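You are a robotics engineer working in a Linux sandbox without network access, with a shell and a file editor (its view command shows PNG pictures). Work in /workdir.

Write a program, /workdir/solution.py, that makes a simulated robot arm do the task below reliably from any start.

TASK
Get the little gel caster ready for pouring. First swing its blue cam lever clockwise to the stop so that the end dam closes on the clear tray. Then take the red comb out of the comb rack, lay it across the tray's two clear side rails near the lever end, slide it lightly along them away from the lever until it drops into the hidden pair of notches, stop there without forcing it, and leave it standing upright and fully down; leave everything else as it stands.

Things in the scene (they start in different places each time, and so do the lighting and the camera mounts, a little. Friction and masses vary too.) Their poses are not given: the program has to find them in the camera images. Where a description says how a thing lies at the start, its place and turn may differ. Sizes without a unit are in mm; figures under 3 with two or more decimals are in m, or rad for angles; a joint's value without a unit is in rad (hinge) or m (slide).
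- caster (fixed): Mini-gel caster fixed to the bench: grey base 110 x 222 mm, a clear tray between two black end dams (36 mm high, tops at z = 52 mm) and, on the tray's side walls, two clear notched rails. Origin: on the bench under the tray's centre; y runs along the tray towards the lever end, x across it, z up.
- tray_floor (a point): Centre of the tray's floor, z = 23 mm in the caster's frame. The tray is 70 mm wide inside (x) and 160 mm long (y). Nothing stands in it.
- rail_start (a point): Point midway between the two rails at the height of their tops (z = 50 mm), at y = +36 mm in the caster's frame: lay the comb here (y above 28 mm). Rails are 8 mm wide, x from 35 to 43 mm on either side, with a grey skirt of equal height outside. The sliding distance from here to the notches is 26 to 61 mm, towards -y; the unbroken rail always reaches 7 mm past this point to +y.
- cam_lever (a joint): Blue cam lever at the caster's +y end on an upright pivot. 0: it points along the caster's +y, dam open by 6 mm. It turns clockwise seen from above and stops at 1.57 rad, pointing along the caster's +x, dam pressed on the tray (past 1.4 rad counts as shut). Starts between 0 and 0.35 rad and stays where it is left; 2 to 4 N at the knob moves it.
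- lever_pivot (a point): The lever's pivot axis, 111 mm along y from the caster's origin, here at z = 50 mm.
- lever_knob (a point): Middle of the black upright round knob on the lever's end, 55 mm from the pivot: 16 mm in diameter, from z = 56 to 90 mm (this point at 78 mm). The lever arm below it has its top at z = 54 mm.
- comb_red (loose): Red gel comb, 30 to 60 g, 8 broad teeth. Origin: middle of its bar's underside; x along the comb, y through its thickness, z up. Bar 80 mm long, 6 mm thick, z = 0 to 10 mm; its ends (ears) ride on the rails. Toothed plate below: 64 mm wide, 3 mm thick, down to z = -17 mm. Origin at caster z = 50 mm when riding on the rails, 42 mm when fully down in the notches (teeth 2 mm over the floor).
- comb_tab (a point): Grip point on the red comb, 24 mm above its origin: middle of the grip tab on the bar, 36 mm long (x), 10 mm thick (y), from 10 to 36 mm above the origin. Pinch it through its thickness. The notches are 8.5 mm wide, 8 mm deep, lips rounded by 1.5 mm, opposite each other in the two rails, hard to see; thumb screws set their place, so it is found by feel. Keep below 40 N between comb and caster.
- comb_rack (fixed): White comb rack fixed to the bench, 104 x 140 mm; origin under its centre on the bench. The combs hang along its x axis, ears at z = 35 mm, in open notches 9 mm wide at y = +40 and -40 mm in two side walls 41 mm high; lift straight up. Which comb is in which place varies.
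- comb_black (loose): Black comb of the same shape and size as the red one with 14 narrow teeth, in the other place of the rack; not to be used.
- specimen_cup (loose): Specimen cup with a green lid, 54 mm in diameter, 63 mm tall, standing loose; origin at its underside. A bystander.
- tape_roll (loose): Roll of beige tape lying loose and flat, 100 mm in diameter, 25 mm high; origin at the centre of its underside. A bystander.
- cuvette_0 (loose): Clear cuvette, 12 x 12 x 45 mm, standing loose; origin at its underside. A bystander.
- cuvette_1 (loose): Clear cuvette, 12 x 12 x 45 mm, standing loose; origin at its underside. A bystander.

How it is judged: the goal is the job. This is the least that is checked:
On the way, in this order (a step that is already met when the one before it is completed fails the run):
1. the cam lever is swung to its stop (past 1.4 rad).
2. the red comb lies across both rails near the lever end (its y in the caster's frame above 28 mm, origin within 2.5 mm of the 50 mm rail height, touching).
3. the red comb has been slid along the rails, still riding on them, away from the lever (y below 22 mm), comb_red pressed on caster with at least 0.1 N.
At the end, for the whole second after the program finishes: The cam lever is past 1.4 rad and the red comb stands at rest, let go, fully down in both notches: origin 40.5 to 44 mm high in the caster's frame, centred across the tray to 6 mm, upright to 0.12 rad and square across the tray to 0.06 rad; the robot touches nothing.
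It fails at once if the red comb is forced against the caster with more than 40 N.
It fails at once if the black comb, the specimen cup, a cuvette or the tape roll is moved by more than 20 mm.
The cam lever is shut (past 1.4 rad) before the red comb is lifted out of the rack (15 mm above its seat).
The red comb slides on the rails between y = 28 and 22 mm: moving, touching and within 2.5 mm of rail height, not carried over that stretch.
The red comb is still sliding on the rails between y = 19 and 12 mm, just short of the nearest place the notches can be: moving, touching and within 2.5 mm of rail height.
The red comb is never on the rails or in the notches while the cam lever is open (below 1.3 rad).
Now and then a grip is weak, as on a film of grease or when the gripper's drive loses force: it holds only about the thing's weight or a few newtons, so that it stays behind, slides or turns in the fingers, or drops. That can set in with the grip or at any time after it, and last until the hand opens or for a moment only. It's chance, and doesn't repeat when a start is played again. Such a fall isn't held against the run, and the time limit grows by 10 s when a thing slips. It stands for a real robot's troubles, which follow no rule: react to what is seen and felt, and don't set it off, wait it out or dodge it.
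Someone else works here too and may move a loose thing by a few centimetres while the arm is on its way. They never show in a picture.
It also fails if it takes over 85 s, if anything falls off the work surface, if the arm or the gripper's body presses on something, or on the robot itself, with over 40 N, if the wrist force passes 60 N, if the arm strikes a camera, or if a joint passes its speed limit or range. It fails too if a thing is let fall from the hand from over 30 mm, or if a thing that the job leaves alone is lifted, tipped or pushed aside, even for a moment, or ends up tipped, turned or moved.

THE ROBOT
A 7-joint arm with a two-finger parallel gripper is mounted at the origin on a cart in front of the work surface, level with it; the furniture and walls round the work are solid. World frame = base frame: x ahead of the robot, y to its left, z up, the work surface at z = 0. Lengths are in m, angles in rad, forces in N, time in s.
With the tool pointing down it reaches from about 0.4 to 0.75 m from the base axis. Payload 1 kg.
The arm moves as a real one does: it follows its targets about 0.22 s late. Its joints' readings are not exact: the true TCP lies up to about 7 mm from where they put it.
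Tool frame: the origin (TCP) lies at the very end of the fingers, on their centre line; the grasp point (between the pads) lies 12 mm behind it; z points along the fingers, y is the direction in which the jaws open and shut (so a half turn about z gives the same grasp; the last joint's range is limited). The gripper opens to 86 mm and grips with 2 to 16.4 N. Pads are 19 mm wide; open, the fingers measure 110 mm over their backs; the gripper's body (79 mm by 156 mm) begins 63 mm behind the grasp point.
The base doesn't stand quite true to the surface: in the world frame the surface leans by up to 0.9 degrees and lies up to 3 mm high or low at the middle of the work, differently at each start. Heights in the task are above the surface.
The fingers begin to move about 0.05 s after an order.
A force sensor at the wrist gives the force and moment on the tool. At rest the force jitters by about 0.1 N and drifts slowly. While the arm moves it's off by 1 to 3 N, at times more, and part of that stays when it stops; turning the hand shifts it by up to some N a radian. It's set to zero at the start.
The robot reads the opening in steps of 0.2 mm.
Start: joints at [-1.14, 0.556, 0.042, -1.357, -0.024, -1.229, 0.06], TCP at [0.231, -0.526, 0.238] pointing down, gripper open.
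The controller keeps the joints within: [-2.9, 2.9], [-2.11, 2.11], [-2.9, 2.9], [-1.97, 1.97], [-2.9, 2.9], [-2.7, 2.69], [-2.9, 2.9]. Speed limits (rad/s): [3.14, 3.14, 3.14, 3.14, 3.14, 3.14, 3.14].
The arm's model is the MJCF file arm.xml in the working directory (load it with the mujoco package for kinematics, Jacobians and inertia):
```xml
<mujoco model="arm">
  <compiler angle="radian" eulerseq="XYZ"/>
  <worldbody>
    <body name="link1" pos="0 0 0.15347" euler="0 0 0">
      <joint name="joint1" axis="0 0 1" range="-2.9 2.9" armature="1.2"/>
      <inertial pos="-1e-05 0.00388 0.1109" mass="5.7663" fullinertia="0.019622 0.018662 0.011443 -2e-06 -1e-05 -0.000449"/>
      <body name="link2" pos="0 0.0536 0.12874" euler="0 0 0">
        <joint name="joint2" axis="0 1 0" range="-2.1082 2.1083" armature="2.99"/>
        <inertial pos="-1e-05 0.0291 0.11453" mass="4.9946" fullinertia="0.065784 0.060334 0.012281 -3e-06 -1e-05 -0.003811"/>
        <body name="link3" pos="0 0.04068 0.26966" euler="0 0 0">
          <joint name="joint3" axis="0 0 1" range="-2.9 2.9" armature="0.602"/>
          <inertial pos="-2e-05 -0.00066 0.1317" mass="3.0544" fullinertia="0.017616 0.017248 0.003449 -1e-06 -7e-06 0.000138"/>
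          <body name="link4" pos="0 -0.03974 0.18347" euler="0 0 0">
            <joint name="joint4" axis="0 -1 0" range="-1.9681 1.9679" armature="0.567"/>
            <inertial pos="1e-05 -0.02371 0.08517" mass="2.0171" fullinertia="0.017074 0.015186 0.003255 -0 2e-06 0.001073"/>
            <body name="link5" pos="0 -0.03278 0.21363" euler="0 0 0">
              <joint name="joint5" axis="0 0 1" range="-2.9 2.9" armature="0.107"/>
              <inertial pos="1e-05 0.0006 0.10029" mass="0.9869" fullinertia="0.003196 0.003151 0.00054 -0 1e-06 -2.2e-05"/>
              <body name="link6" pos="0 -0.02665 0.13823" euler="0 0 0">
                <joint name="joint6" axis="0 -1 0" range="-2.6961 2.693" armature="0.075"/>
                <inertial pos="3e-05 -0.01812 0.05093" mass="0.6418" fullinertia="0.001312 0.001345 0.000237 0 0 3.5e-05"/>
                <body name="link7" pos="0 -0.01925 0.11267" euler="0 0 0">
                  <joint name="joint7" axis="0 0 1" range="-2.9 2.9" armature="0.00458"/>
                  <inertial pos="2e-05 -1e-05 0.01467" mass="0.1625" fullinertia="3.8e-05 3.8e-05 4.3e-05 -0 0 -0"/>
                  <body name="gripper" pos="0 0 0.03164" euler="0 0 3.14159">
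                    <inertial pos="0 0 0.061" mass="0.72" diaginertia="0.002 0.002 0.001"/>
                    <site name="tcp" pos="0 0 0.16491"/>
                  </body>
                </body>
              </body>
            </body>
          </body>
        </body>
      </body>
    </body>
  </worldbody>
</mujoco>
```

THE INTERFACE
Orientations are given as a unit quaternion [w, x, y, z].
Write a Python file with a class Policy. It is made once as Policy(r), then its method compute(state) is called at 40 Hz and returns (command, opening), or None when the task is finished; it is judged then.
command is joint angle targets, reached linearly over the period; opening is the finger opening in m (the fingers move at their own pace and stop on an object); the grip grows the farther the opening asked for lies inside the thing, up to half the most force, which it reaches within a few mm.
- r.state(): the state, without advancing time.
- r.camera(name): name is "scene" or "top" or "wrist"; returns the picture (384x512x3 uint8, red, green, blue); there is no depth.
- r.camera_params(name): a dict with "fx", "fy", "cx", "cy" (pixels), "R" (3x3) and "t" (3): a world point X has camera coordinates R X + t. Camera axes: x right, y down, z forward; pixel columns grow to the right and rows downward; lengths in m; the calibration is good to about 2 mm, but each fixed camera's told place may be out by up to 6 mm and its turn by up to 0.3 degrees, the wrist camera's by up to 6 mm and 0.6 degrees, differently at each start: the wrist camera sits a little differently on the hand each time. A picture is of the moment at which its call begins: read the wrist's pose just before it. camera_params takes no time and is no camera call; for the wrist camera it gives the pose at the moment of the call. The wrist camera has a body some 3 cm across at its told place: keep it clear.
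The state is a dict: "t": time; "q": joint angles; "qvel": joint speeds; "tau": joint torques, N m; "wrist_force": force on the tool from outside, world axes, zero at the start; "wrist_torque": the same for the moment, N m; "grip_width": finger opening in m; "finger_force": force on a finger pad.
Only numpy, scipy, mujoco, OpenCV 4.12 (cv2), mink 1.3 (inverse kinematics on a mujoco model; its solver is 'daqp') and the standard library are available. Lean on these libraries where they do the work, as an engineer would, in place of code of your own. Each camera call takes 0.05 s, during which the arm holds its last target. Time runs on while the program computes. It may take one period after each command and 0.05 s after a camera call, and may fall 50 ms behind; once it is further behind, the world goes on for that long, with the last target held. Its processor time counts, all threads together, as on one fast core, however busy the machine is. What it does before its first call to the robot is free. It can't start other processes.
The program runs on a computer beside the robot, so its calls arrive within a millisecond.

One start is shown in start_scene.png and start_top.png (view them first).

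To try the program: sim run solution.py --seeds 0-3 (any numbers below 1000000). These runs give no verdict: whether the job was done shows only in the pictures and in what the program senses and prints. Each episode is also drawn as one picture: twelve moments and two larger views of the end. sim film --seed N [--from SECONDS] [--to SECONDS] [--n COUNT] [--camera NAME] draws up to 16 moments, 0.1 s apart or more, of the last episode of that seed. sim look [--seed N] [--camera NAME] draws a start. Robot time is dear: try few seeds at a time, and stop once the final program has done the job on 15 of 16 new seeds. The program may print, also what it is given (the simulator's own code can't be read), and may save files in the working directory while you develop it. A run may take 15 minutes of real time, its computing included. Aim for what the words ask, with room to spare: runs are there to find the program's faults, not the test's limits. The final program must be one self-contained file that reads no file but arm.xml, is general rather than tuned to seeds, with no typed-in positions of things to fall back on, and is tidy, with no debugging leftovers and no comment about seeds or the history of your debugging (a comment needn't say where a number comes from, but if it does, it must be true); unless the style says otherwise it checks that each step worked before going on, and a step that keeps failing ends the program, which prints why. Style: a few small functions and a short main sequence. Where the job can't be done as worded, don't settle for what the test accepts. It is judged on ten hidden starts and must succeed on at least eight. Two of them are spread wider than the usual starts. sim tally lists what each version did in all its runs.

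```bash
cd /workdir; ls -la; sim --help; nproc; python -c "import sys; print(sys.version)"; python -c "import matplotlib"
```

View /workdir/start_scene.png

View /workdir/start_top.png

```text
total 604
drwxr-xr-x  3 agent agent   4096 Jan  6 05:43 .
drwxr-xr-x 23 root  root    4096 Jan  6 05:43 ..
-rw-r--r--  1 agent agent   2420 Jan  1  1970 arm.xml
drwxr-xr-x  2 agent agent   4096 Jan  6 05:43 pics
-rw-r--r--  1 agent agent 283915 Jan  1  1970 start_scene.png
-rw-r--r--  1 agent agent 313695 Jan  1  1970 start_top.png
usage: sim [-h] {run,look,film,tally} ...

positional arguments:
  {run,look,film,tally}

options:
  -h, --help            show this help message and exit
4
3.13.15 (main, Aug  5 2026, 12:25:43) [GCC 15.3.0]
Traceback (most recent call last):
  File "<string>", line 1, in <module>
    import matplotlib
ModuleNotFoundError: No module named 'matplotlib'
```

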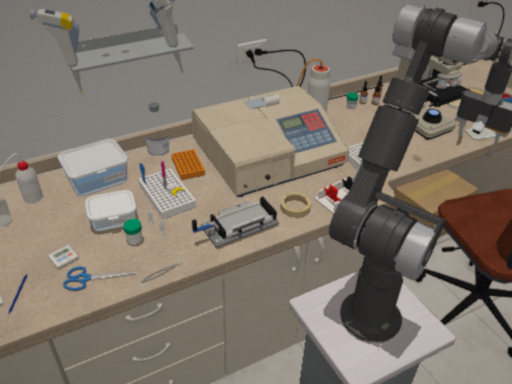

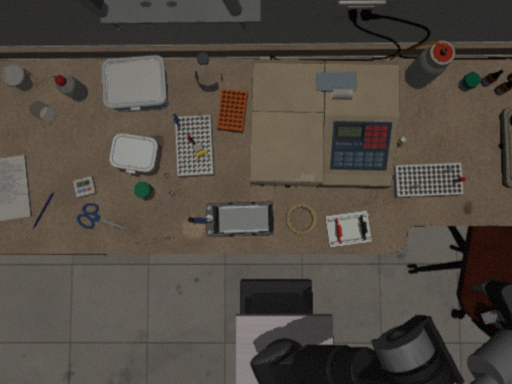

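```bash
cd /workdir; for c in run look film tally; do sim $c --help; done; ls pics; for s in 0 1 2 3 4 5; do sim look --seed $s --camera top; done; sim look --seed 0 --camera wrist; ls pics
```

```text
usage: sim run [-h] [--seeds SEEDS] [--film] program

positional arguments:
  program

options:
  -h, --help     show this help message and exit
  --seeds SEEDS
  --film
usage: sim look [-h] [--seed SEED] [--camera CAMERA]

options:
  -h, --help       show this help message and exit
  --seed SEED
  --camera CAMERA
usage: sim film [-h] [--seed SEED] [--from START] [--to STOP] [--n N]
                [--camera CAMERA]

options:
  -h, --help       show this help message and exit
  --seed SEED
  --from START
  --to STOP
  --n N
  --camera CAMERA
usage: sim tally [-h] [program]

positional arguments:
  program

options:
  -h, --help  show this help message and exit
picture: /workdir/pics/look_1.png
picture: /workdir/pics/look_2.png
picture: /workdir/pics/look_3.png
picture: /workdir/pics/look_4.png
picture: /workdir/pics/look_5.png
picture: /workdir/pics/look_6.png
picture: /workdir/pics/look_7.png
look_1.png
look_2.png
look_3.png
look_4.png
look_5.png
look_6.png
look_7.png
```

```bash
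cd /workdir; python -c "
import cv2,numpy as np
a=[cv2.imread(f'pics/look_{i}.png') for i in range(1,8)]
print([x.shape for x in a])
cv2.imwrite('m.png',np.vstack([np.hstack(a[0:3]),np.hstack(a[3:6])]))"
```

View /workdir/m.png

View /workdir/pics/look_7.png

```text
[(384, 512, 3), (384, 512, 3), (384, 512, 3), (384, 512, 3), (384, 512, 3), (384, 512, 3), (384, 512, 3)]
```

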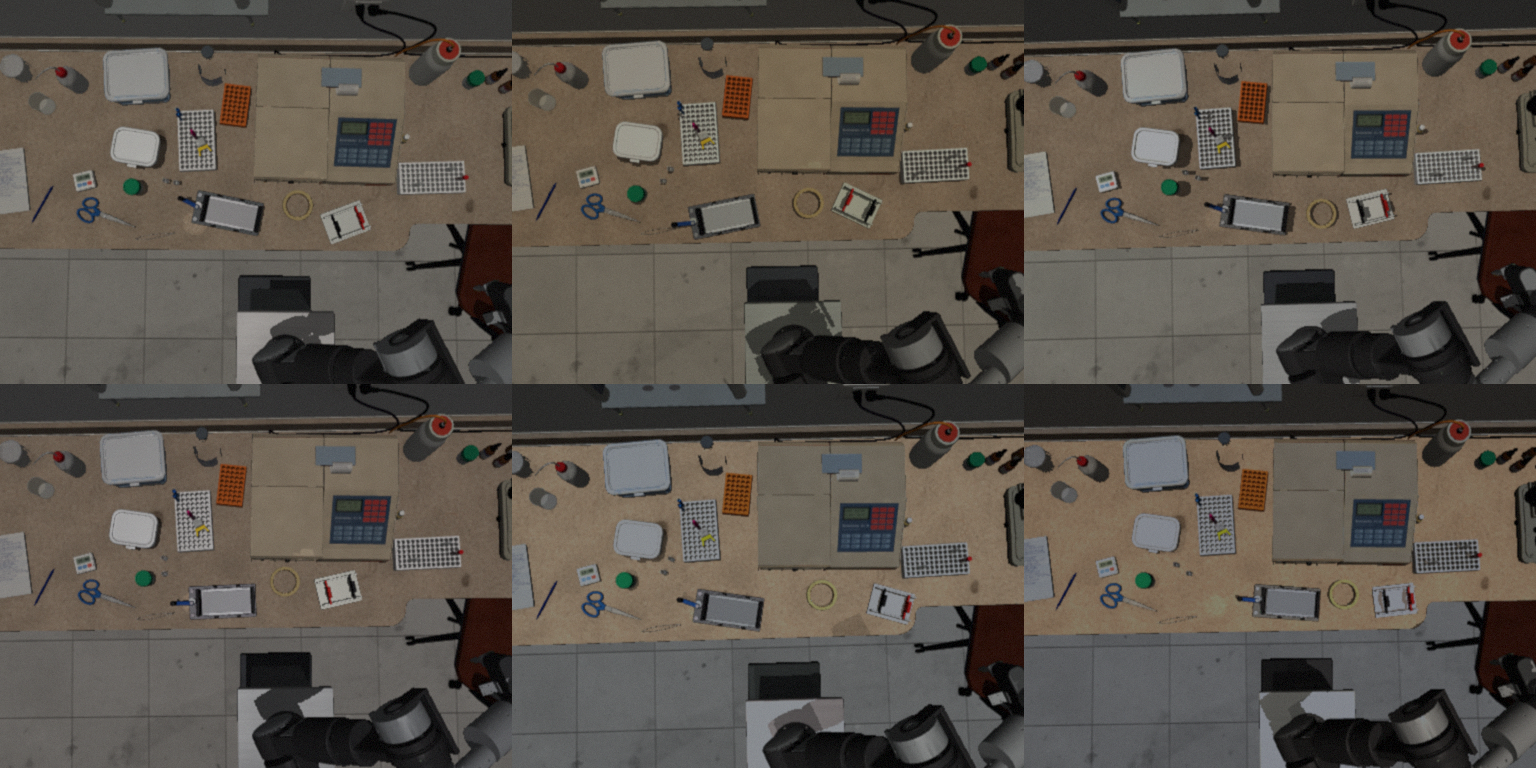

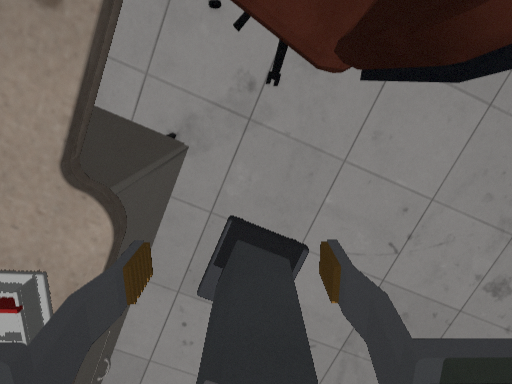

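```bash
cd /workdir; mkdir -p d; cat > p0.py <<'E'
import numpy as np, mujoco, cv2, pickle
np.set_printoptions(precision=4,suppress=True)
class Policy:
    def __init__(s,r):
        s.r=r
        m=mujoco.MjModel.from_xml_path('arm.xml');d=mujoco.MjData(m)
        st=r.state();print(st)
        d.qpos[:]=st['q'];mujoco.mj_forward(m,d)
        p=d.site_xpos[0];R=d.site_xmat[0].reshape(3,3);print(p,R)
        for n in ['scene','top','wrist']:
            c=r.camera_params(n);print(n,c);Rc=np.array(c['R']);pos=-Rc.T@np.array(c['t']);print('pos',pos)
        print('in tool',R.T@(pos-p),R.T@Rc.T)
    def compute(s,st): return None
E
sim run p0.py --seeds 0
```

```text
seed 0: ran (1.3 s)
  peaks (forces smoothed over 0.04 s; joint_speed as a share of its limit): {'wrist_N': 0.12, 'joint_speed': 0.0}
  printed:
    {'t': 0.0, 'q': array([-1.1404,  0.5559,  0.0436, -1.3655, -0.0216, -1.2293,  0.0603]), 'qvel': array([-0.006 , -0.0011, -0.004 , -0.0003, -0.0019,  0.0004,  0.0002]), 'tau': array([ -0.1558, -39.9523,  -1.749 ,   9.0085,  -0.6378,  -0.095 ,
             0.0067]), 'wrist_force': array([0., 0., 0.]), 'wrist_torque': array([-0.002 , -0.0013, -0.003 ]), 'finger_force': 0.0, 'grip_width': 0.085576}
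    [ 0.2309 -0.5227  0.2355] [[ 0.4028 -0.9153 -0.0015]
     [-0.9152 -0.4028  0.0088]
     [-0.0086 -0.0022 -1.    ]]
    scene {'fx': 512.2346361281169, 'fy': 512.2346361281169, 'cx': 246.91105938580404, 'cy': 191.9145791834678, 'R': array([[-0.4957, -0.868 , -0.0297],
           [-0.5484,  0.3393, -0.7642],
           [ 0.6734, -0.3625, -0.6442]]), 't': array([0.3166, 0.3068, 1.3163])}
    pos [-0.5612  0.6479  1.0919]
    top {'fx': 418.2763076527003, 'fy': 418.2763076527003, 'cx': 253.46589963463916, 'cy': 192.3402189022073, 'R': array([[ 0.0027, -1.    , -0.0068],
           [-0.9981, -0.0023, -0.0612],
           [ 0.0612,  0.0069, -0.9981]]), 't': array([0.1051, 0.5429, 1.3593])}
    pos [0.4584 0.0969 1.3906]
    wrist {'fx': 307.69861733667466, 'fy': 307.69861733667466, 'cx': 255.5413126895134, 'cy': 191.82158048524585, 'R': array([[-0.9154, -0.4025, -0.0029],
           [-0.3879,  0.8803,  0.2733],
           [-0.1075,  0.2513, -0.9619]]), 't': array([-0.0107,  0.5146,  0.5414])}
    pos [ 0.248  -0.5934  0.3801]
    in tool [ 0.0703  0.0124 -0.1453] [[-0.0004 -0.9642 -0.265 ]
     [ 1.     -0.0002 -0.0007]
     [ 0.0007 -0.265   0.9642]]
1 run
```

```bash
cd /workdir; cat > base.py <<'E'
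import numpy as np, mujoco, mink, cv2, pickle, time, os
from scipy.spatial.transform import Rotation
np.set_printoptions(precision=4,suppress=True,linewidth=150)
DT=0.025
def down(yaw):
    c,s=np.cos(yaw),np.sin(yaw)
    return np.array([[c,s,0],[s,-c,0],[0,0,-1.]])
class Arm:
    def __init__(s,r):
        s.r=r; s.m=mujoco.MjModel.from_xml_path('arm.xml'); s.d=mujoco.MjData(s.m)
        s.cfg=mink.Configuration(s.m)
        s.task=mink.FrameTask('tcp','site',1.0,0.5)
        s.post=mink.PostureTask(s.m,cost=np.array([0,0,1,0,1,0,0])*1e-2+1e-4)
        s.lim=[mink.ConfigurationLimit(s.m)]
        q=r.state()['q']; s.cfg.update(q); s.post.set_target(q)
        s.p,R=s.fk(q); s.yaw=np.arctan2(R[1,0],R[0,0]); s.open=0.085; s.log=[]
    def fk(s,q):
        s.d.qpos[:]=q; mujoco.mj_kinematics(s.m,s.d)
        return s.d.site_xpos[0].copy(), s.d.site_xmat[0].reshape(3,3).copy()
    def cmd(s,p,yaw):
        s.p=np.array(p,float); s.yaw=yaw
        s.task.set_target(mink.SE3.from_rotation_and_translation(mink.SO3.from_matrix(down(yaw)),s.p))
        for _ in range(2):
            s.cfg.integrate_inplace(mink.solve_ik(s.cfg,[s.task,s.post],DT,'daqp',1e-6,limits=s.lim),DT)
        st=s.r.state(); s.log.append(np.r_[st['t'],s.p,yaw,s.fk(st['q'])[0],st['wrist_force'],st['wrist_torque'],st['grip_width'],st['finger_force']])
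        return s.cfg.q.copy(), s.open
    def move(s,p,yaw=None,v=0.25):
        p0,y0=s.p.copy(),s.yaw; yaw=y0 if yaw is None else yaw; p=np.array(p,float)
        T=max(0.4,1.5*np.linalg.norm(p-p0)/v,abs(yaw-y0)/0.8); n=int(T/DT)
        for i in range(1,n+1):
            u=i/n; u=u**3*(10-15*u+6*u*u)
            yield s.cmd(p0+u*(p-p0),y0+u*(yaw-y0))
    def wait(s,T):
        for _ in range(int(T/DT)): yield s.cmd(s.p,s.yaw)
    def shot(s,name='wrist'):
        st=s.r.state(); c=s.r.camera_params(name); im=s.r.camera(name)
        return dict(im=im,cam=c,st=st,fk=s.fk(st['q']),name=name)
E
cat base.py > p1.py; cat >> p1.py <<'E'
class Policy:
    def __init__(s,r): s.a=Arm(r); s.g=s.main()
    def compute(s,st): return next(s.g,None)
    def main(s):
        a=s.a; S=[a.shot('top'),a.shot('scene'),a.shot()]
        yield from a.move([0.40,-0.2,0.26],0)
        for p,y,o in [([0.41,-0.2,0.16],0,0.085),([0.41,-0.2,0.10],0,0.04),([0.41,0.0,0.2],0,0.04),([0.42,0.2,0.2],0,0.085),([0.42,0.2,0.13],0,0.085),([0.42,0.23,0.11],0,0.02),([0.42,0.25,0.15],1.57,0.01),([0.42,0.25,0.15],1.57,0.0)]:
            a.open=o
            yield from a.move(p,y); yield from a.wait(0.7); S.append(a.shot()); print(a.cfg.q,a.log[-1])
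        pickle.dump((S,np.array(a.log)),open(f'd/p1_{time.time():.0f}_{os.getpid()}.pkl','wb'))
E
sim run p1.py --seeds 0; ls d
```

```text
seed 0: ran (16.1 s)
  peaks (forces smoothed over 0.04 s; joint_speed as a share of its limit): {'wrist_N': 1.73, 'joint_speed': 0.46}
  printed:
    [-0.4331  0.4134  0.0431 -1.8579 -0.0226 -0.8707 -0.379 ] [ 3.575   0.41   -0.2     0.16    0.      0.4108 -0.1992  0.1603 -2.2063 -0.5887 -0.0379  0.0139  0.0666  0.0146  0.085   0.    ]
    [-0.429   0.5118  0.0383 -1.9197 -0.0288 -0.7106 -0.3737] [ 4.7     0.41   -0.2     0.1     0.      0.4102 -0.2001  0.1003 -2.1368 -0.6721  0.0059  0.0012  0.0562  0.0121  0.04    0.    ]
    [ 0.0219  0.2712  0.0457 -1.9348 -0.0152 -0.9359  0.075 ] [ 6.75    0.41    0.      0.2     0.      0.4098 -0.0004  0.1998 -1.9489 -0.5442 -0.0064  0.0011  0.0663  0.0146  0.04    0.    ]
    [ 0.4631  0.3754  0.0446 -1.7777 -0.0196 -0.9889  0.5153] [ 8.675   0.42    0.2     0.2     0.      0.4199  0.2004  0.2    -2.0641 -0.855  -0.0858 -0.0103  0.0598  0.0161  0.085   0.    ]
    [ 0.4664  0.4752  0.0409 -1.8645 -0.026  -0.8024  0.5209] [ 9.8     0.42    0.2     0.13    0.      0.4204  0.2004  0.1305 -1.9553 -0.8092 -0.0448 -0.0122  0.0629  0.021   0.085   0.    ]
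    [ 0.5236  0.5301  0.0389 -1.8415 -0.0282 -0.7704  0.5775] [10.925   0.42    0.23    0.11    0.      0.4201  0.2297  0.1101 -2.038  -0.7137 -0.0336  0.0002  0.0641  0.0178  0.0201  0.    ]
    [ 0.5566  0.4852  0.0417 -1.7704 -0.0251 -0.8865 -0.9606] [13.6     0.42    0.25    0.15    1.57    0.4202  0.2495  0.15   -1.7161 -3.3339 -0.1638 -0.0823  0.0608  0.0327  0.01    0.    ]
    [ 0.5566  0.4852  0.0417 -1.7704 -0.0251 -0.8865 -0.9606] [14.725   0.42    0.25    0.15    1.57    0.42    0.25    0.15   -1.6861 -3.2978 -0.1091 -0.0785  0.0589  0.0254  0.0005  0.    ]
seed 0 drawn, picture: /workdir/pics/film_2_0.png
1 run
p1_1799214392_1012.pkl
```

```bash
cd /workdir; mv d/p1_*.pkl d/p1.pkl; python -c "
import cv2,numpy as np,pickle
S,L=pickle.load(open('d/p1.pkl','rb'))
a=[cv2.resize(s['im'][...,::-1],None,fx=1.75,fy=1.75,interpolation=cv2.INTER_CUBIC) for s in S[3:]]
cv2.imwrite('m.png',np.vstack([np.hstack(a[0:2]),np.hstack(a[2:4])]))
cv2.imwrite('m2.png',np.vstack([np.hstack(a[4:6]),np.hstack(a[6:8])]))"
```

View /workdir/m.png

View /workdir/m2.png

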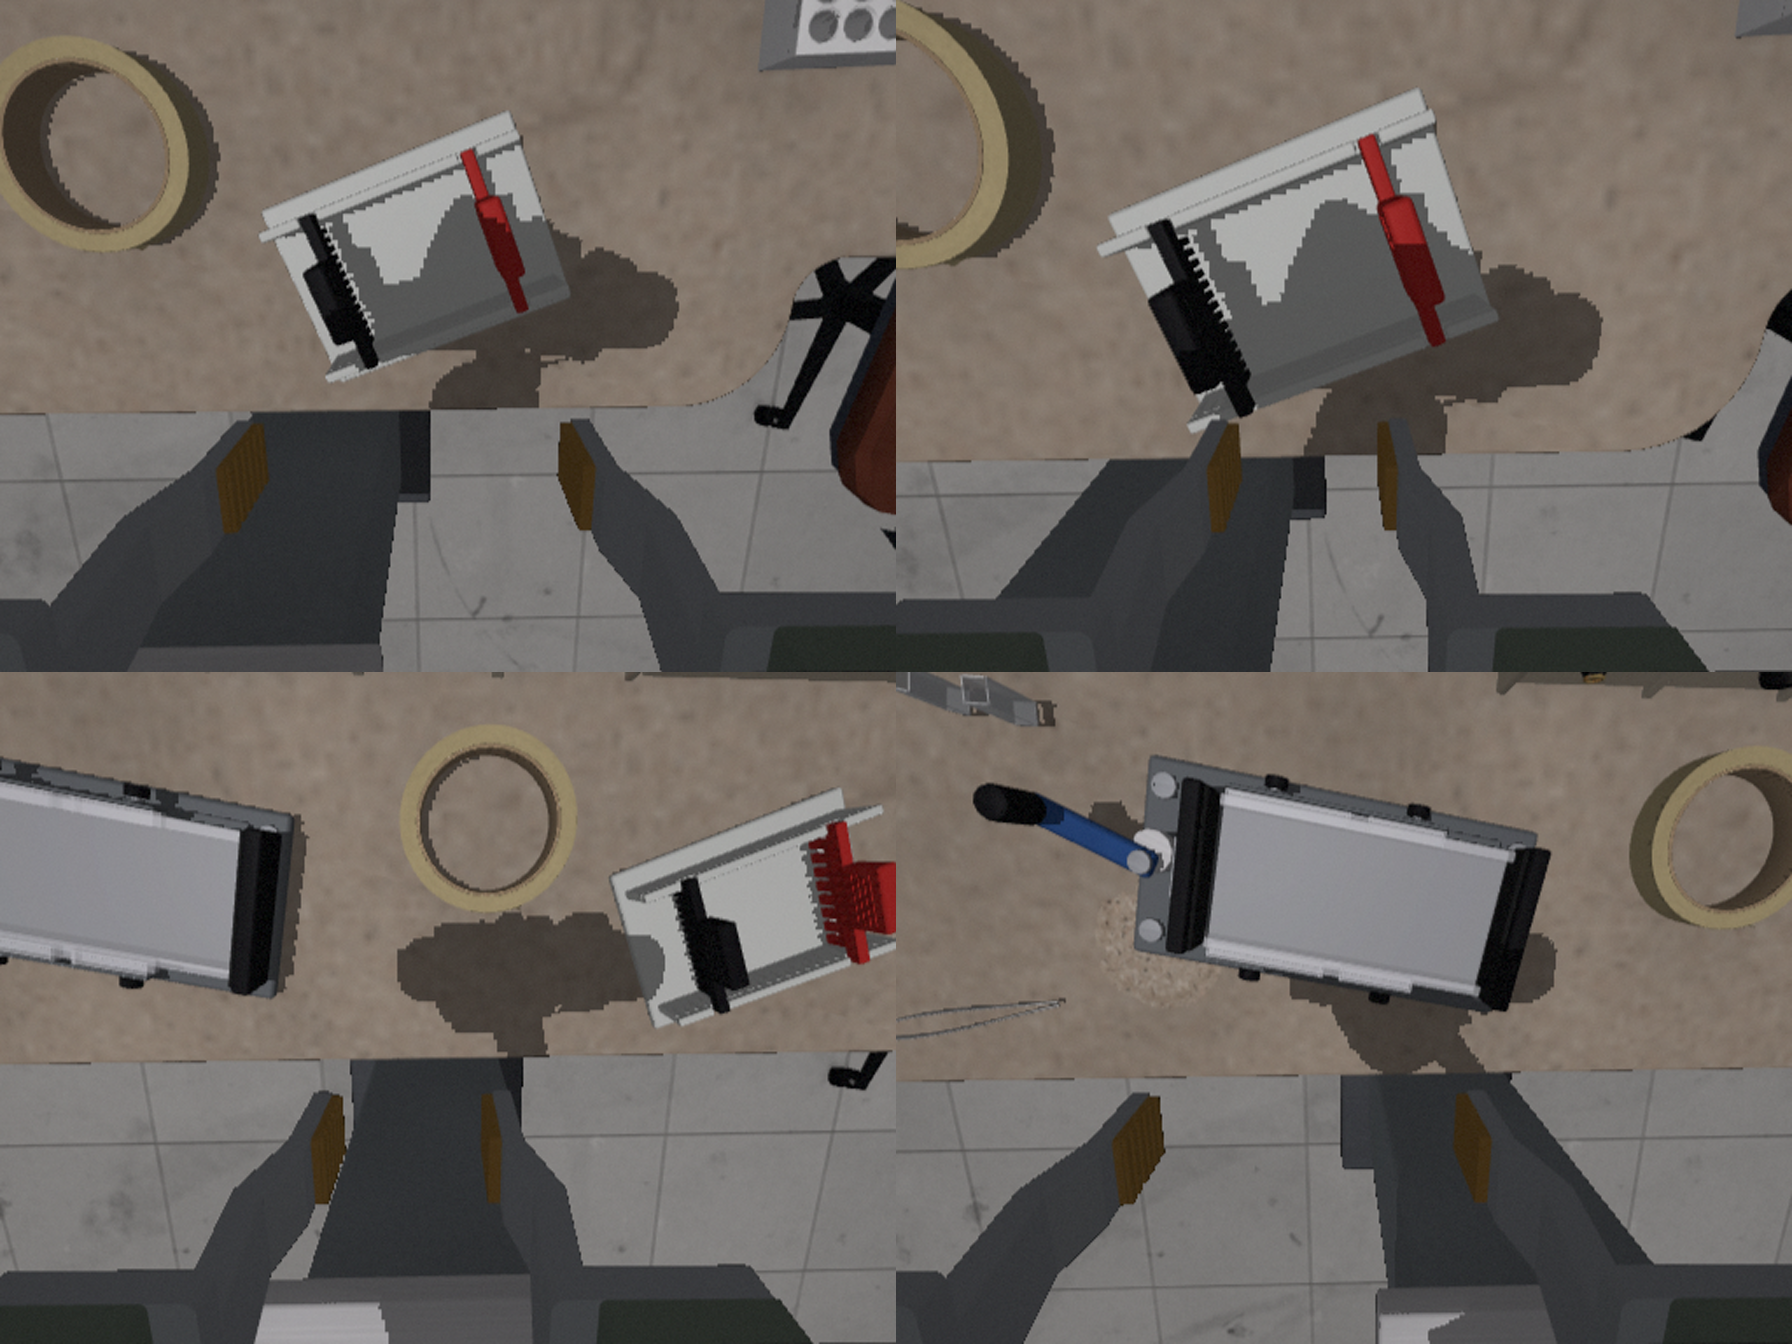

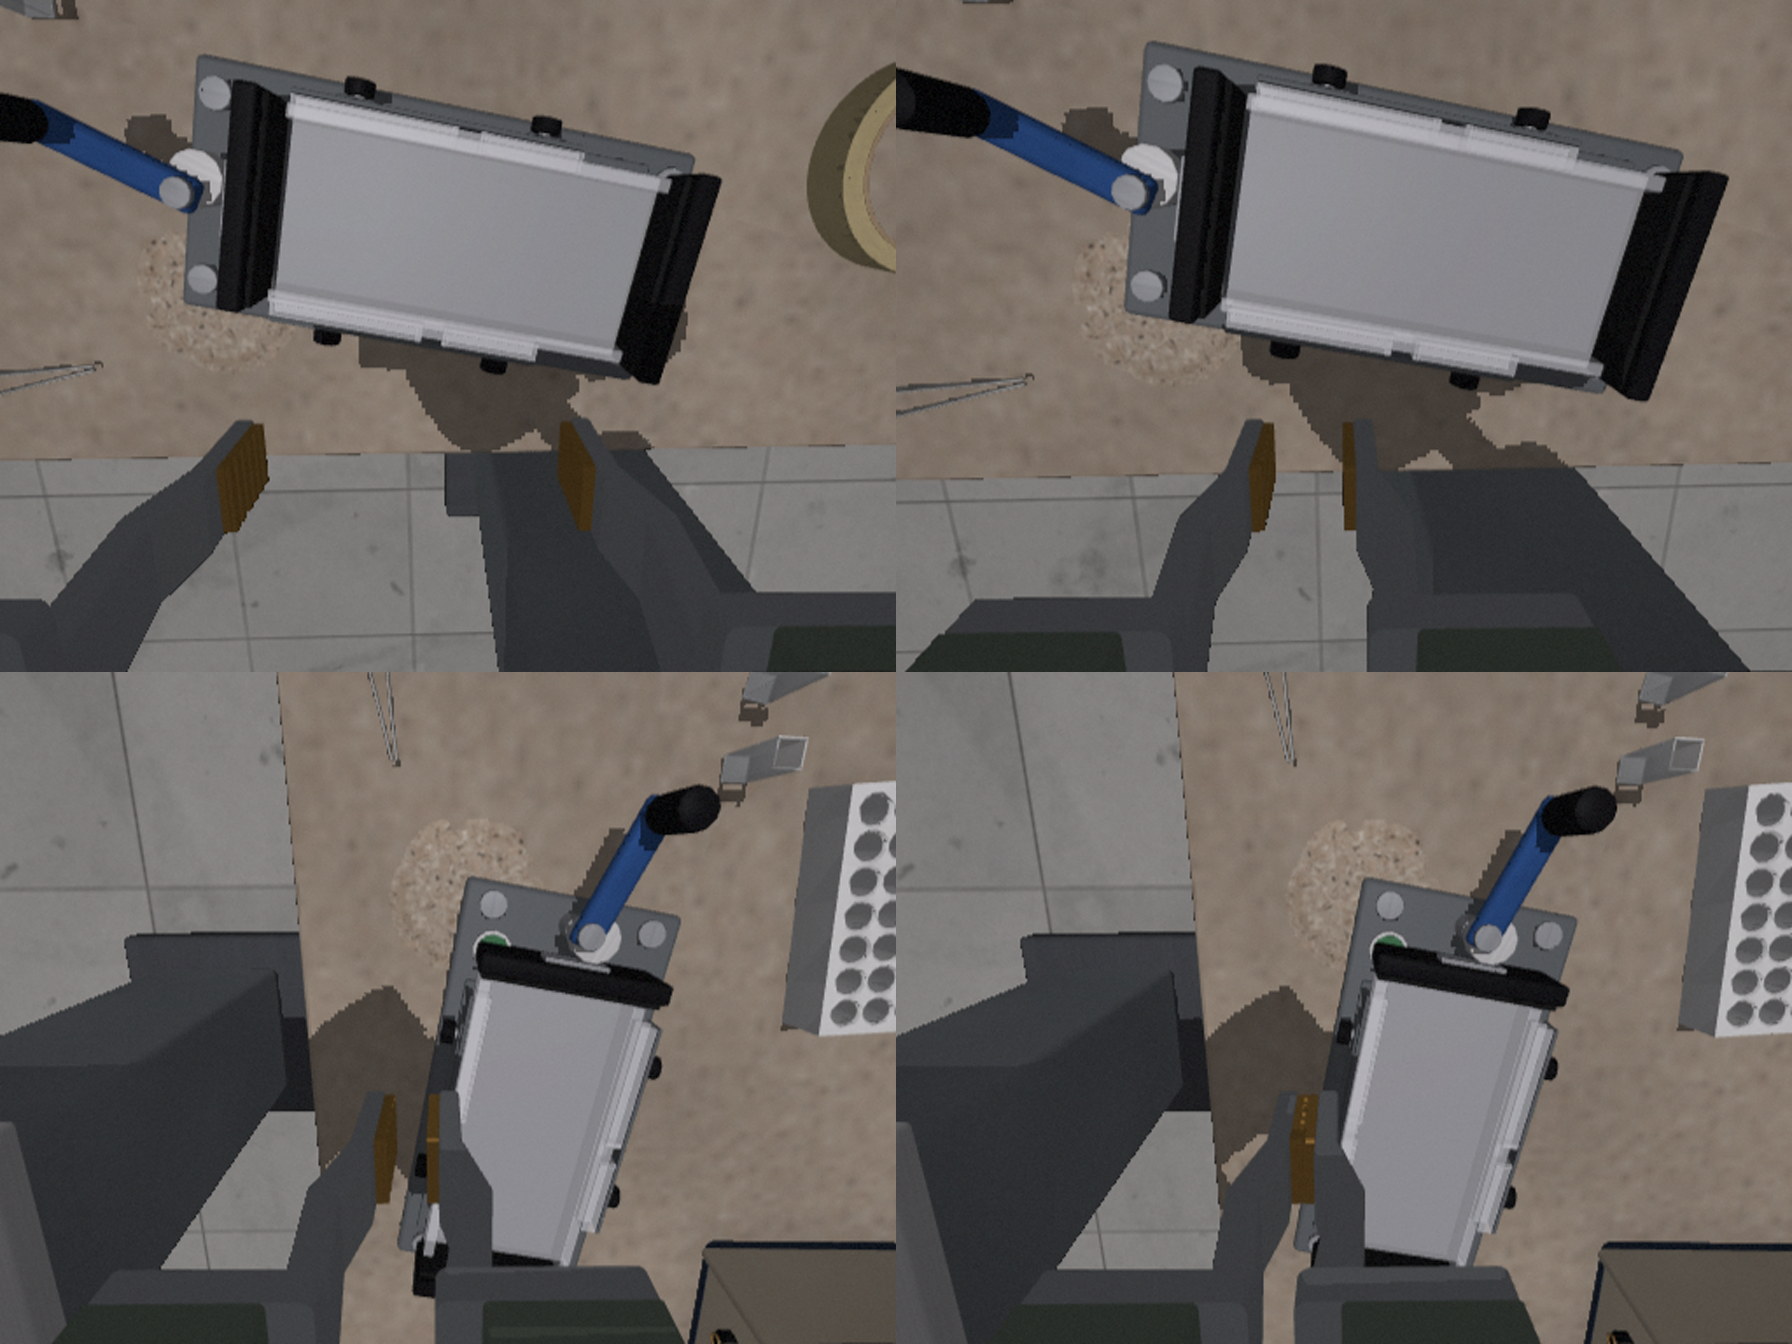

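```bash
cd /workdir; python -c "
import cv2,numpy as np,pickle
np.set_printoptions(precision=4,suppress=True)
S,L=pickle.load(open('d/p1.pkl','rb'))
for s in S[2:]:
  c=s['cam'];p,R=s['fk'];print(R.T@(-c['R'].T@c['t']-p),(R.T@c['R'].T)[:,2])
def cr(i,x,y,w=110,h=110,g=0.6):
  im=(255*(S[i]['im'][y:y+h,x:x+w,::-1]/255.)**g).astype('u1'); return cv2.resize(im,(550,550),interpolation=cv2.INTER_NEAREST)
cv2.imwrite('m.png',np.vstack([np.hstack([cr(7,90,220),cr(7,280,220),cr(4,220,70,135,135)]),np.hstack([cr(8,110,10,190,190),cr(8,330,70,170,170),cr(9,240,50,170,170)]),np.hstack([cr(5,402,60,110,110),cr(6,20,40),cr(0,165,165,110,110)])]))"
```

View /workdir/m.png

```text
[ 0.0703  0.0124 -0.1453] [-0.265  -0.0007  0.9642]
[ 0.0703  0.0124 -0.1453] [-0.265  -0.0007  0.9642]
[ 0.0703  0.0124 -0.1453] [-0.265  -0.0007  0.9642]
[ 0.0703  0.0124 -0.1453] [-0.265  -0.0007  0.9642]
[ 0.0703  0.0124 -0.1453] [-0.265  -0.0007  0.9642]
[ 0.0703  0.0124 -0.1453] [-0.265  -0.0007  0.9642]
[ 0.0703  0.0124 -0.1453] [-0.265  -0.0007  0.9642]
[ 0.0703  0.0124 -0.1453] [-0.265  -0.0007  0.9642]
[ 0.0703  0.0124 -0.1453] [-0.265  -0.0007  0.9642]
```

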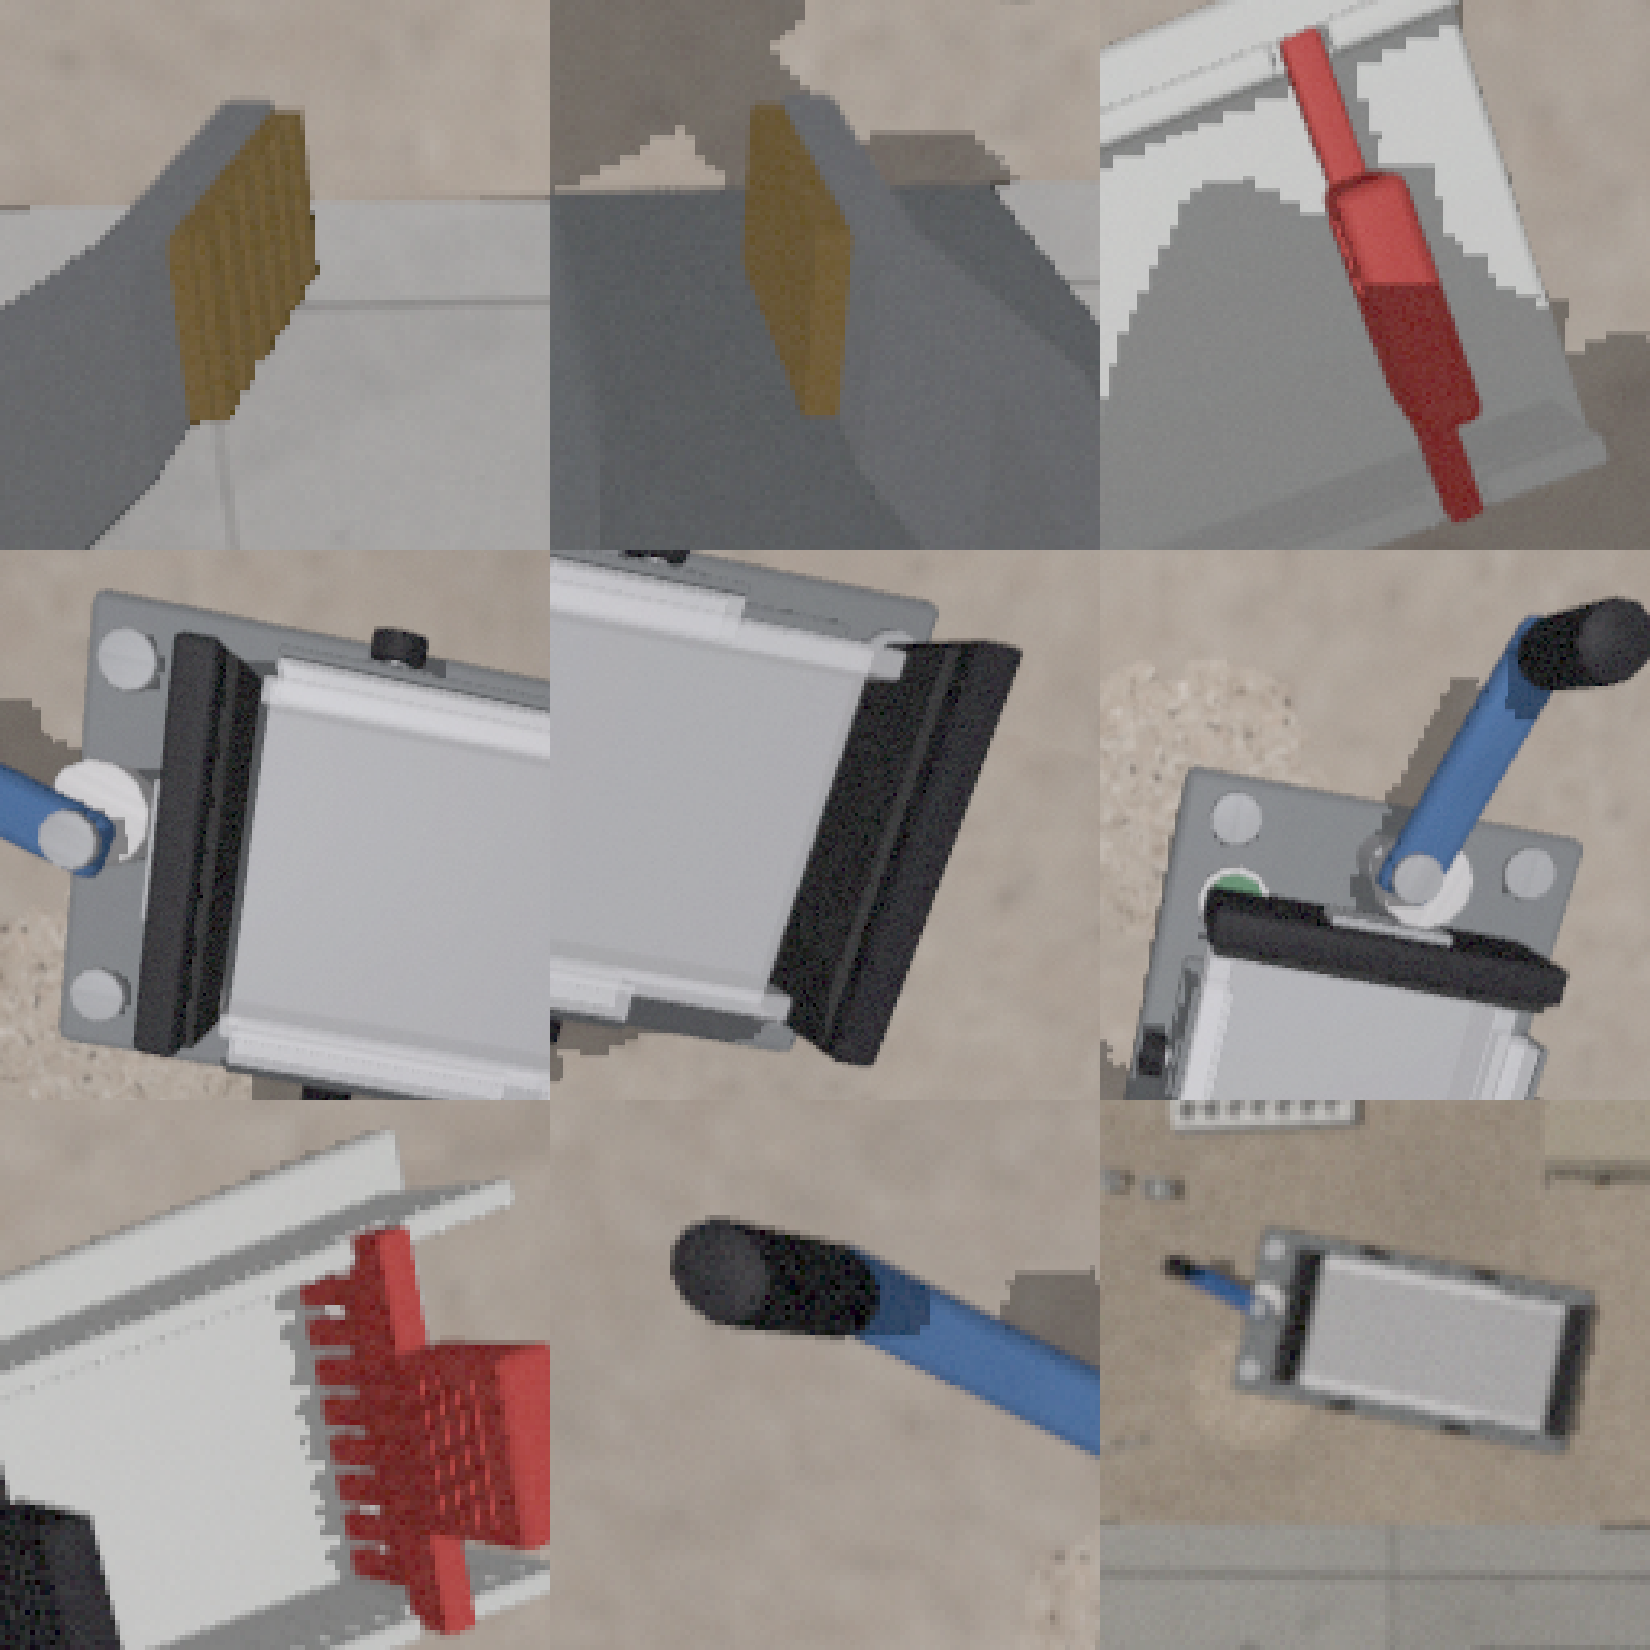

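```bash
cd /workdir; cat > vis.py <<'E'
import numpy as np, cv2
from scipy.optimize import least_squares
from scipy.ndimage import map_coordinates
from scipy.spatial.transform import Rotation
MM=1e-3
def rot_z(a):
    c,s=np.cos(a),np.sin(a); return np.array([[c,-s,0],[s,c,0],[0,0,1.]])
class View:
    def __init__(s,image,cam):
        s.image=image.astype(np.float32); s.R=np.array(cam['R']); s.t=np.array(cam['t'])
        s.f=np.array([cam['fx'],cam['fy']]); s.c=np.array([cam['cx'],cam['cy']])
    def project(s,X):
        Y=X@s.R.T+s.t; return Y[...,:2]/Y[...,2:]*s.f+s.c
    def on_plane(s,px,z):
        o=-s.R.T@s.t; px=np.atleast_2d(px); d=np.c_[(px-s.c)/s.f,np.ones(len(px))]@s.R
        return o+d*((z-o[2])/d[:,2:])
BENCH,GREY,WHITE,BLACK,BLUE,RED=(.8,.65,.5),(.5,.5,.5),(1,1,1),(.1,.1,.1),(.1,.25,.6),(.8,.1,.1)
CASTER_MAP=[((-62,62,-112,130),BENCH),((-25,40,120,170),BENCH),((-55,55,-100,122),GREY),((-40,40,-80,82),WHITE),((-45,45,-94,-80),BLACK),((-45,45,84,98),BLACK),((-4,14,118,160),BLUE)]
RACK_MAP=[((-60,60,-78,78),BENCH),((-52,52,-70,70),WHITE),((-40,40,34,46),RED),((-40,40,-46,-34),BLACK)]
def search(view,patches,z,cell=0.004):
    xs,ys=np.arange(0.15,0.95,cell),np.arange(-0.7,0.7,cell)
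    grid=np.stack(np.broadcast_arrays(xs[:,None],ys[None],z),-1)
    plan=cv2.remap(view.image,view.project(grid).astype(np.float32),None,cv2.INTER_LINEAR)
    n=int(max(abs(np.array([p for p,_ in patches])).ravel())*MM/cell)+4
    mix=np.array([[.33,.33,.33],[1,-1,0],[0,1,-1]],np.float32)
    plan=cv2.transform(plan,mix)
    offs=np.stack(np.meshgrid(*[np.arange(-n,n+1)*cell/MM]*2,indexing='ij'),-1)
    best=(-1,)
    for yaw in np.radians(np.arange(-180,180,6)):
        u,v=np.moveaxis(offs@rot_z(yaw)[:2,:2],-1,0)
        t=np.zeros(u.shape+(3,),np.float32)
        for (x0,x1,y0,y1),col in patches: t[(u>=x0)&(u<=x1)&(v>=y0)&(v<=y1)]=col
        sc=np.nan_to_num(cv2.matchTemplate(plan,cv2.transform(t,mix),cv2.TM_CCOEFF_NORMED,mask=t.any(2).astype(np.uint8)),posinf=0,neginf=0)
        _,top,_,(j,i)=cv2.minMaxLoc(sc)
        if top>best[0]: best=(top,xs[i+n],ys[j+n],yaw)
    return best
E
cat > t1.py <<'E'
from vis import *
import pickle,time
cv2.setNumThreads(1)
S,L=pickle.load(open('d/p1.pkl','rb'))
for i in range(1,7):
    v=View(cv2.imread(f'pics/look_{i}.png')[...,::-1],S[0]['cam']);t=time.time()
    print(np.round(search(v,CASTER_MAP,0.04),3),np.round(search(v,RACK_MAP,0.035),3),time.time()-t)
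E
python t1.py
```

```text
[ 0.852  0.474  0.176 -0.209] [ 0.73   0.45  -0.196 -2.827] 5.096578121185303
[0.873 0.466 0.228 0.209] [ 0.599  0.502 -0.196 -0.524] 4.232367277145386
[ 0.816  0.47   0.168 -0.105] [ 0.626  0.494 -0.2   -2.827] 4.436047077178955
[0.809 0.462 0.196 0.105] [ 0.733  0.502 -0.172  0.209] 4.941053152084351
[ 0.687  0.434  0.212 -0.105] [ 0.633  0.454 -0.308  2.827] 4.823889970779419
[0.683 0.458 0.064 0.   ] [ 0.629  0.466 -0.28  -3.037] 4.422475337982178
```

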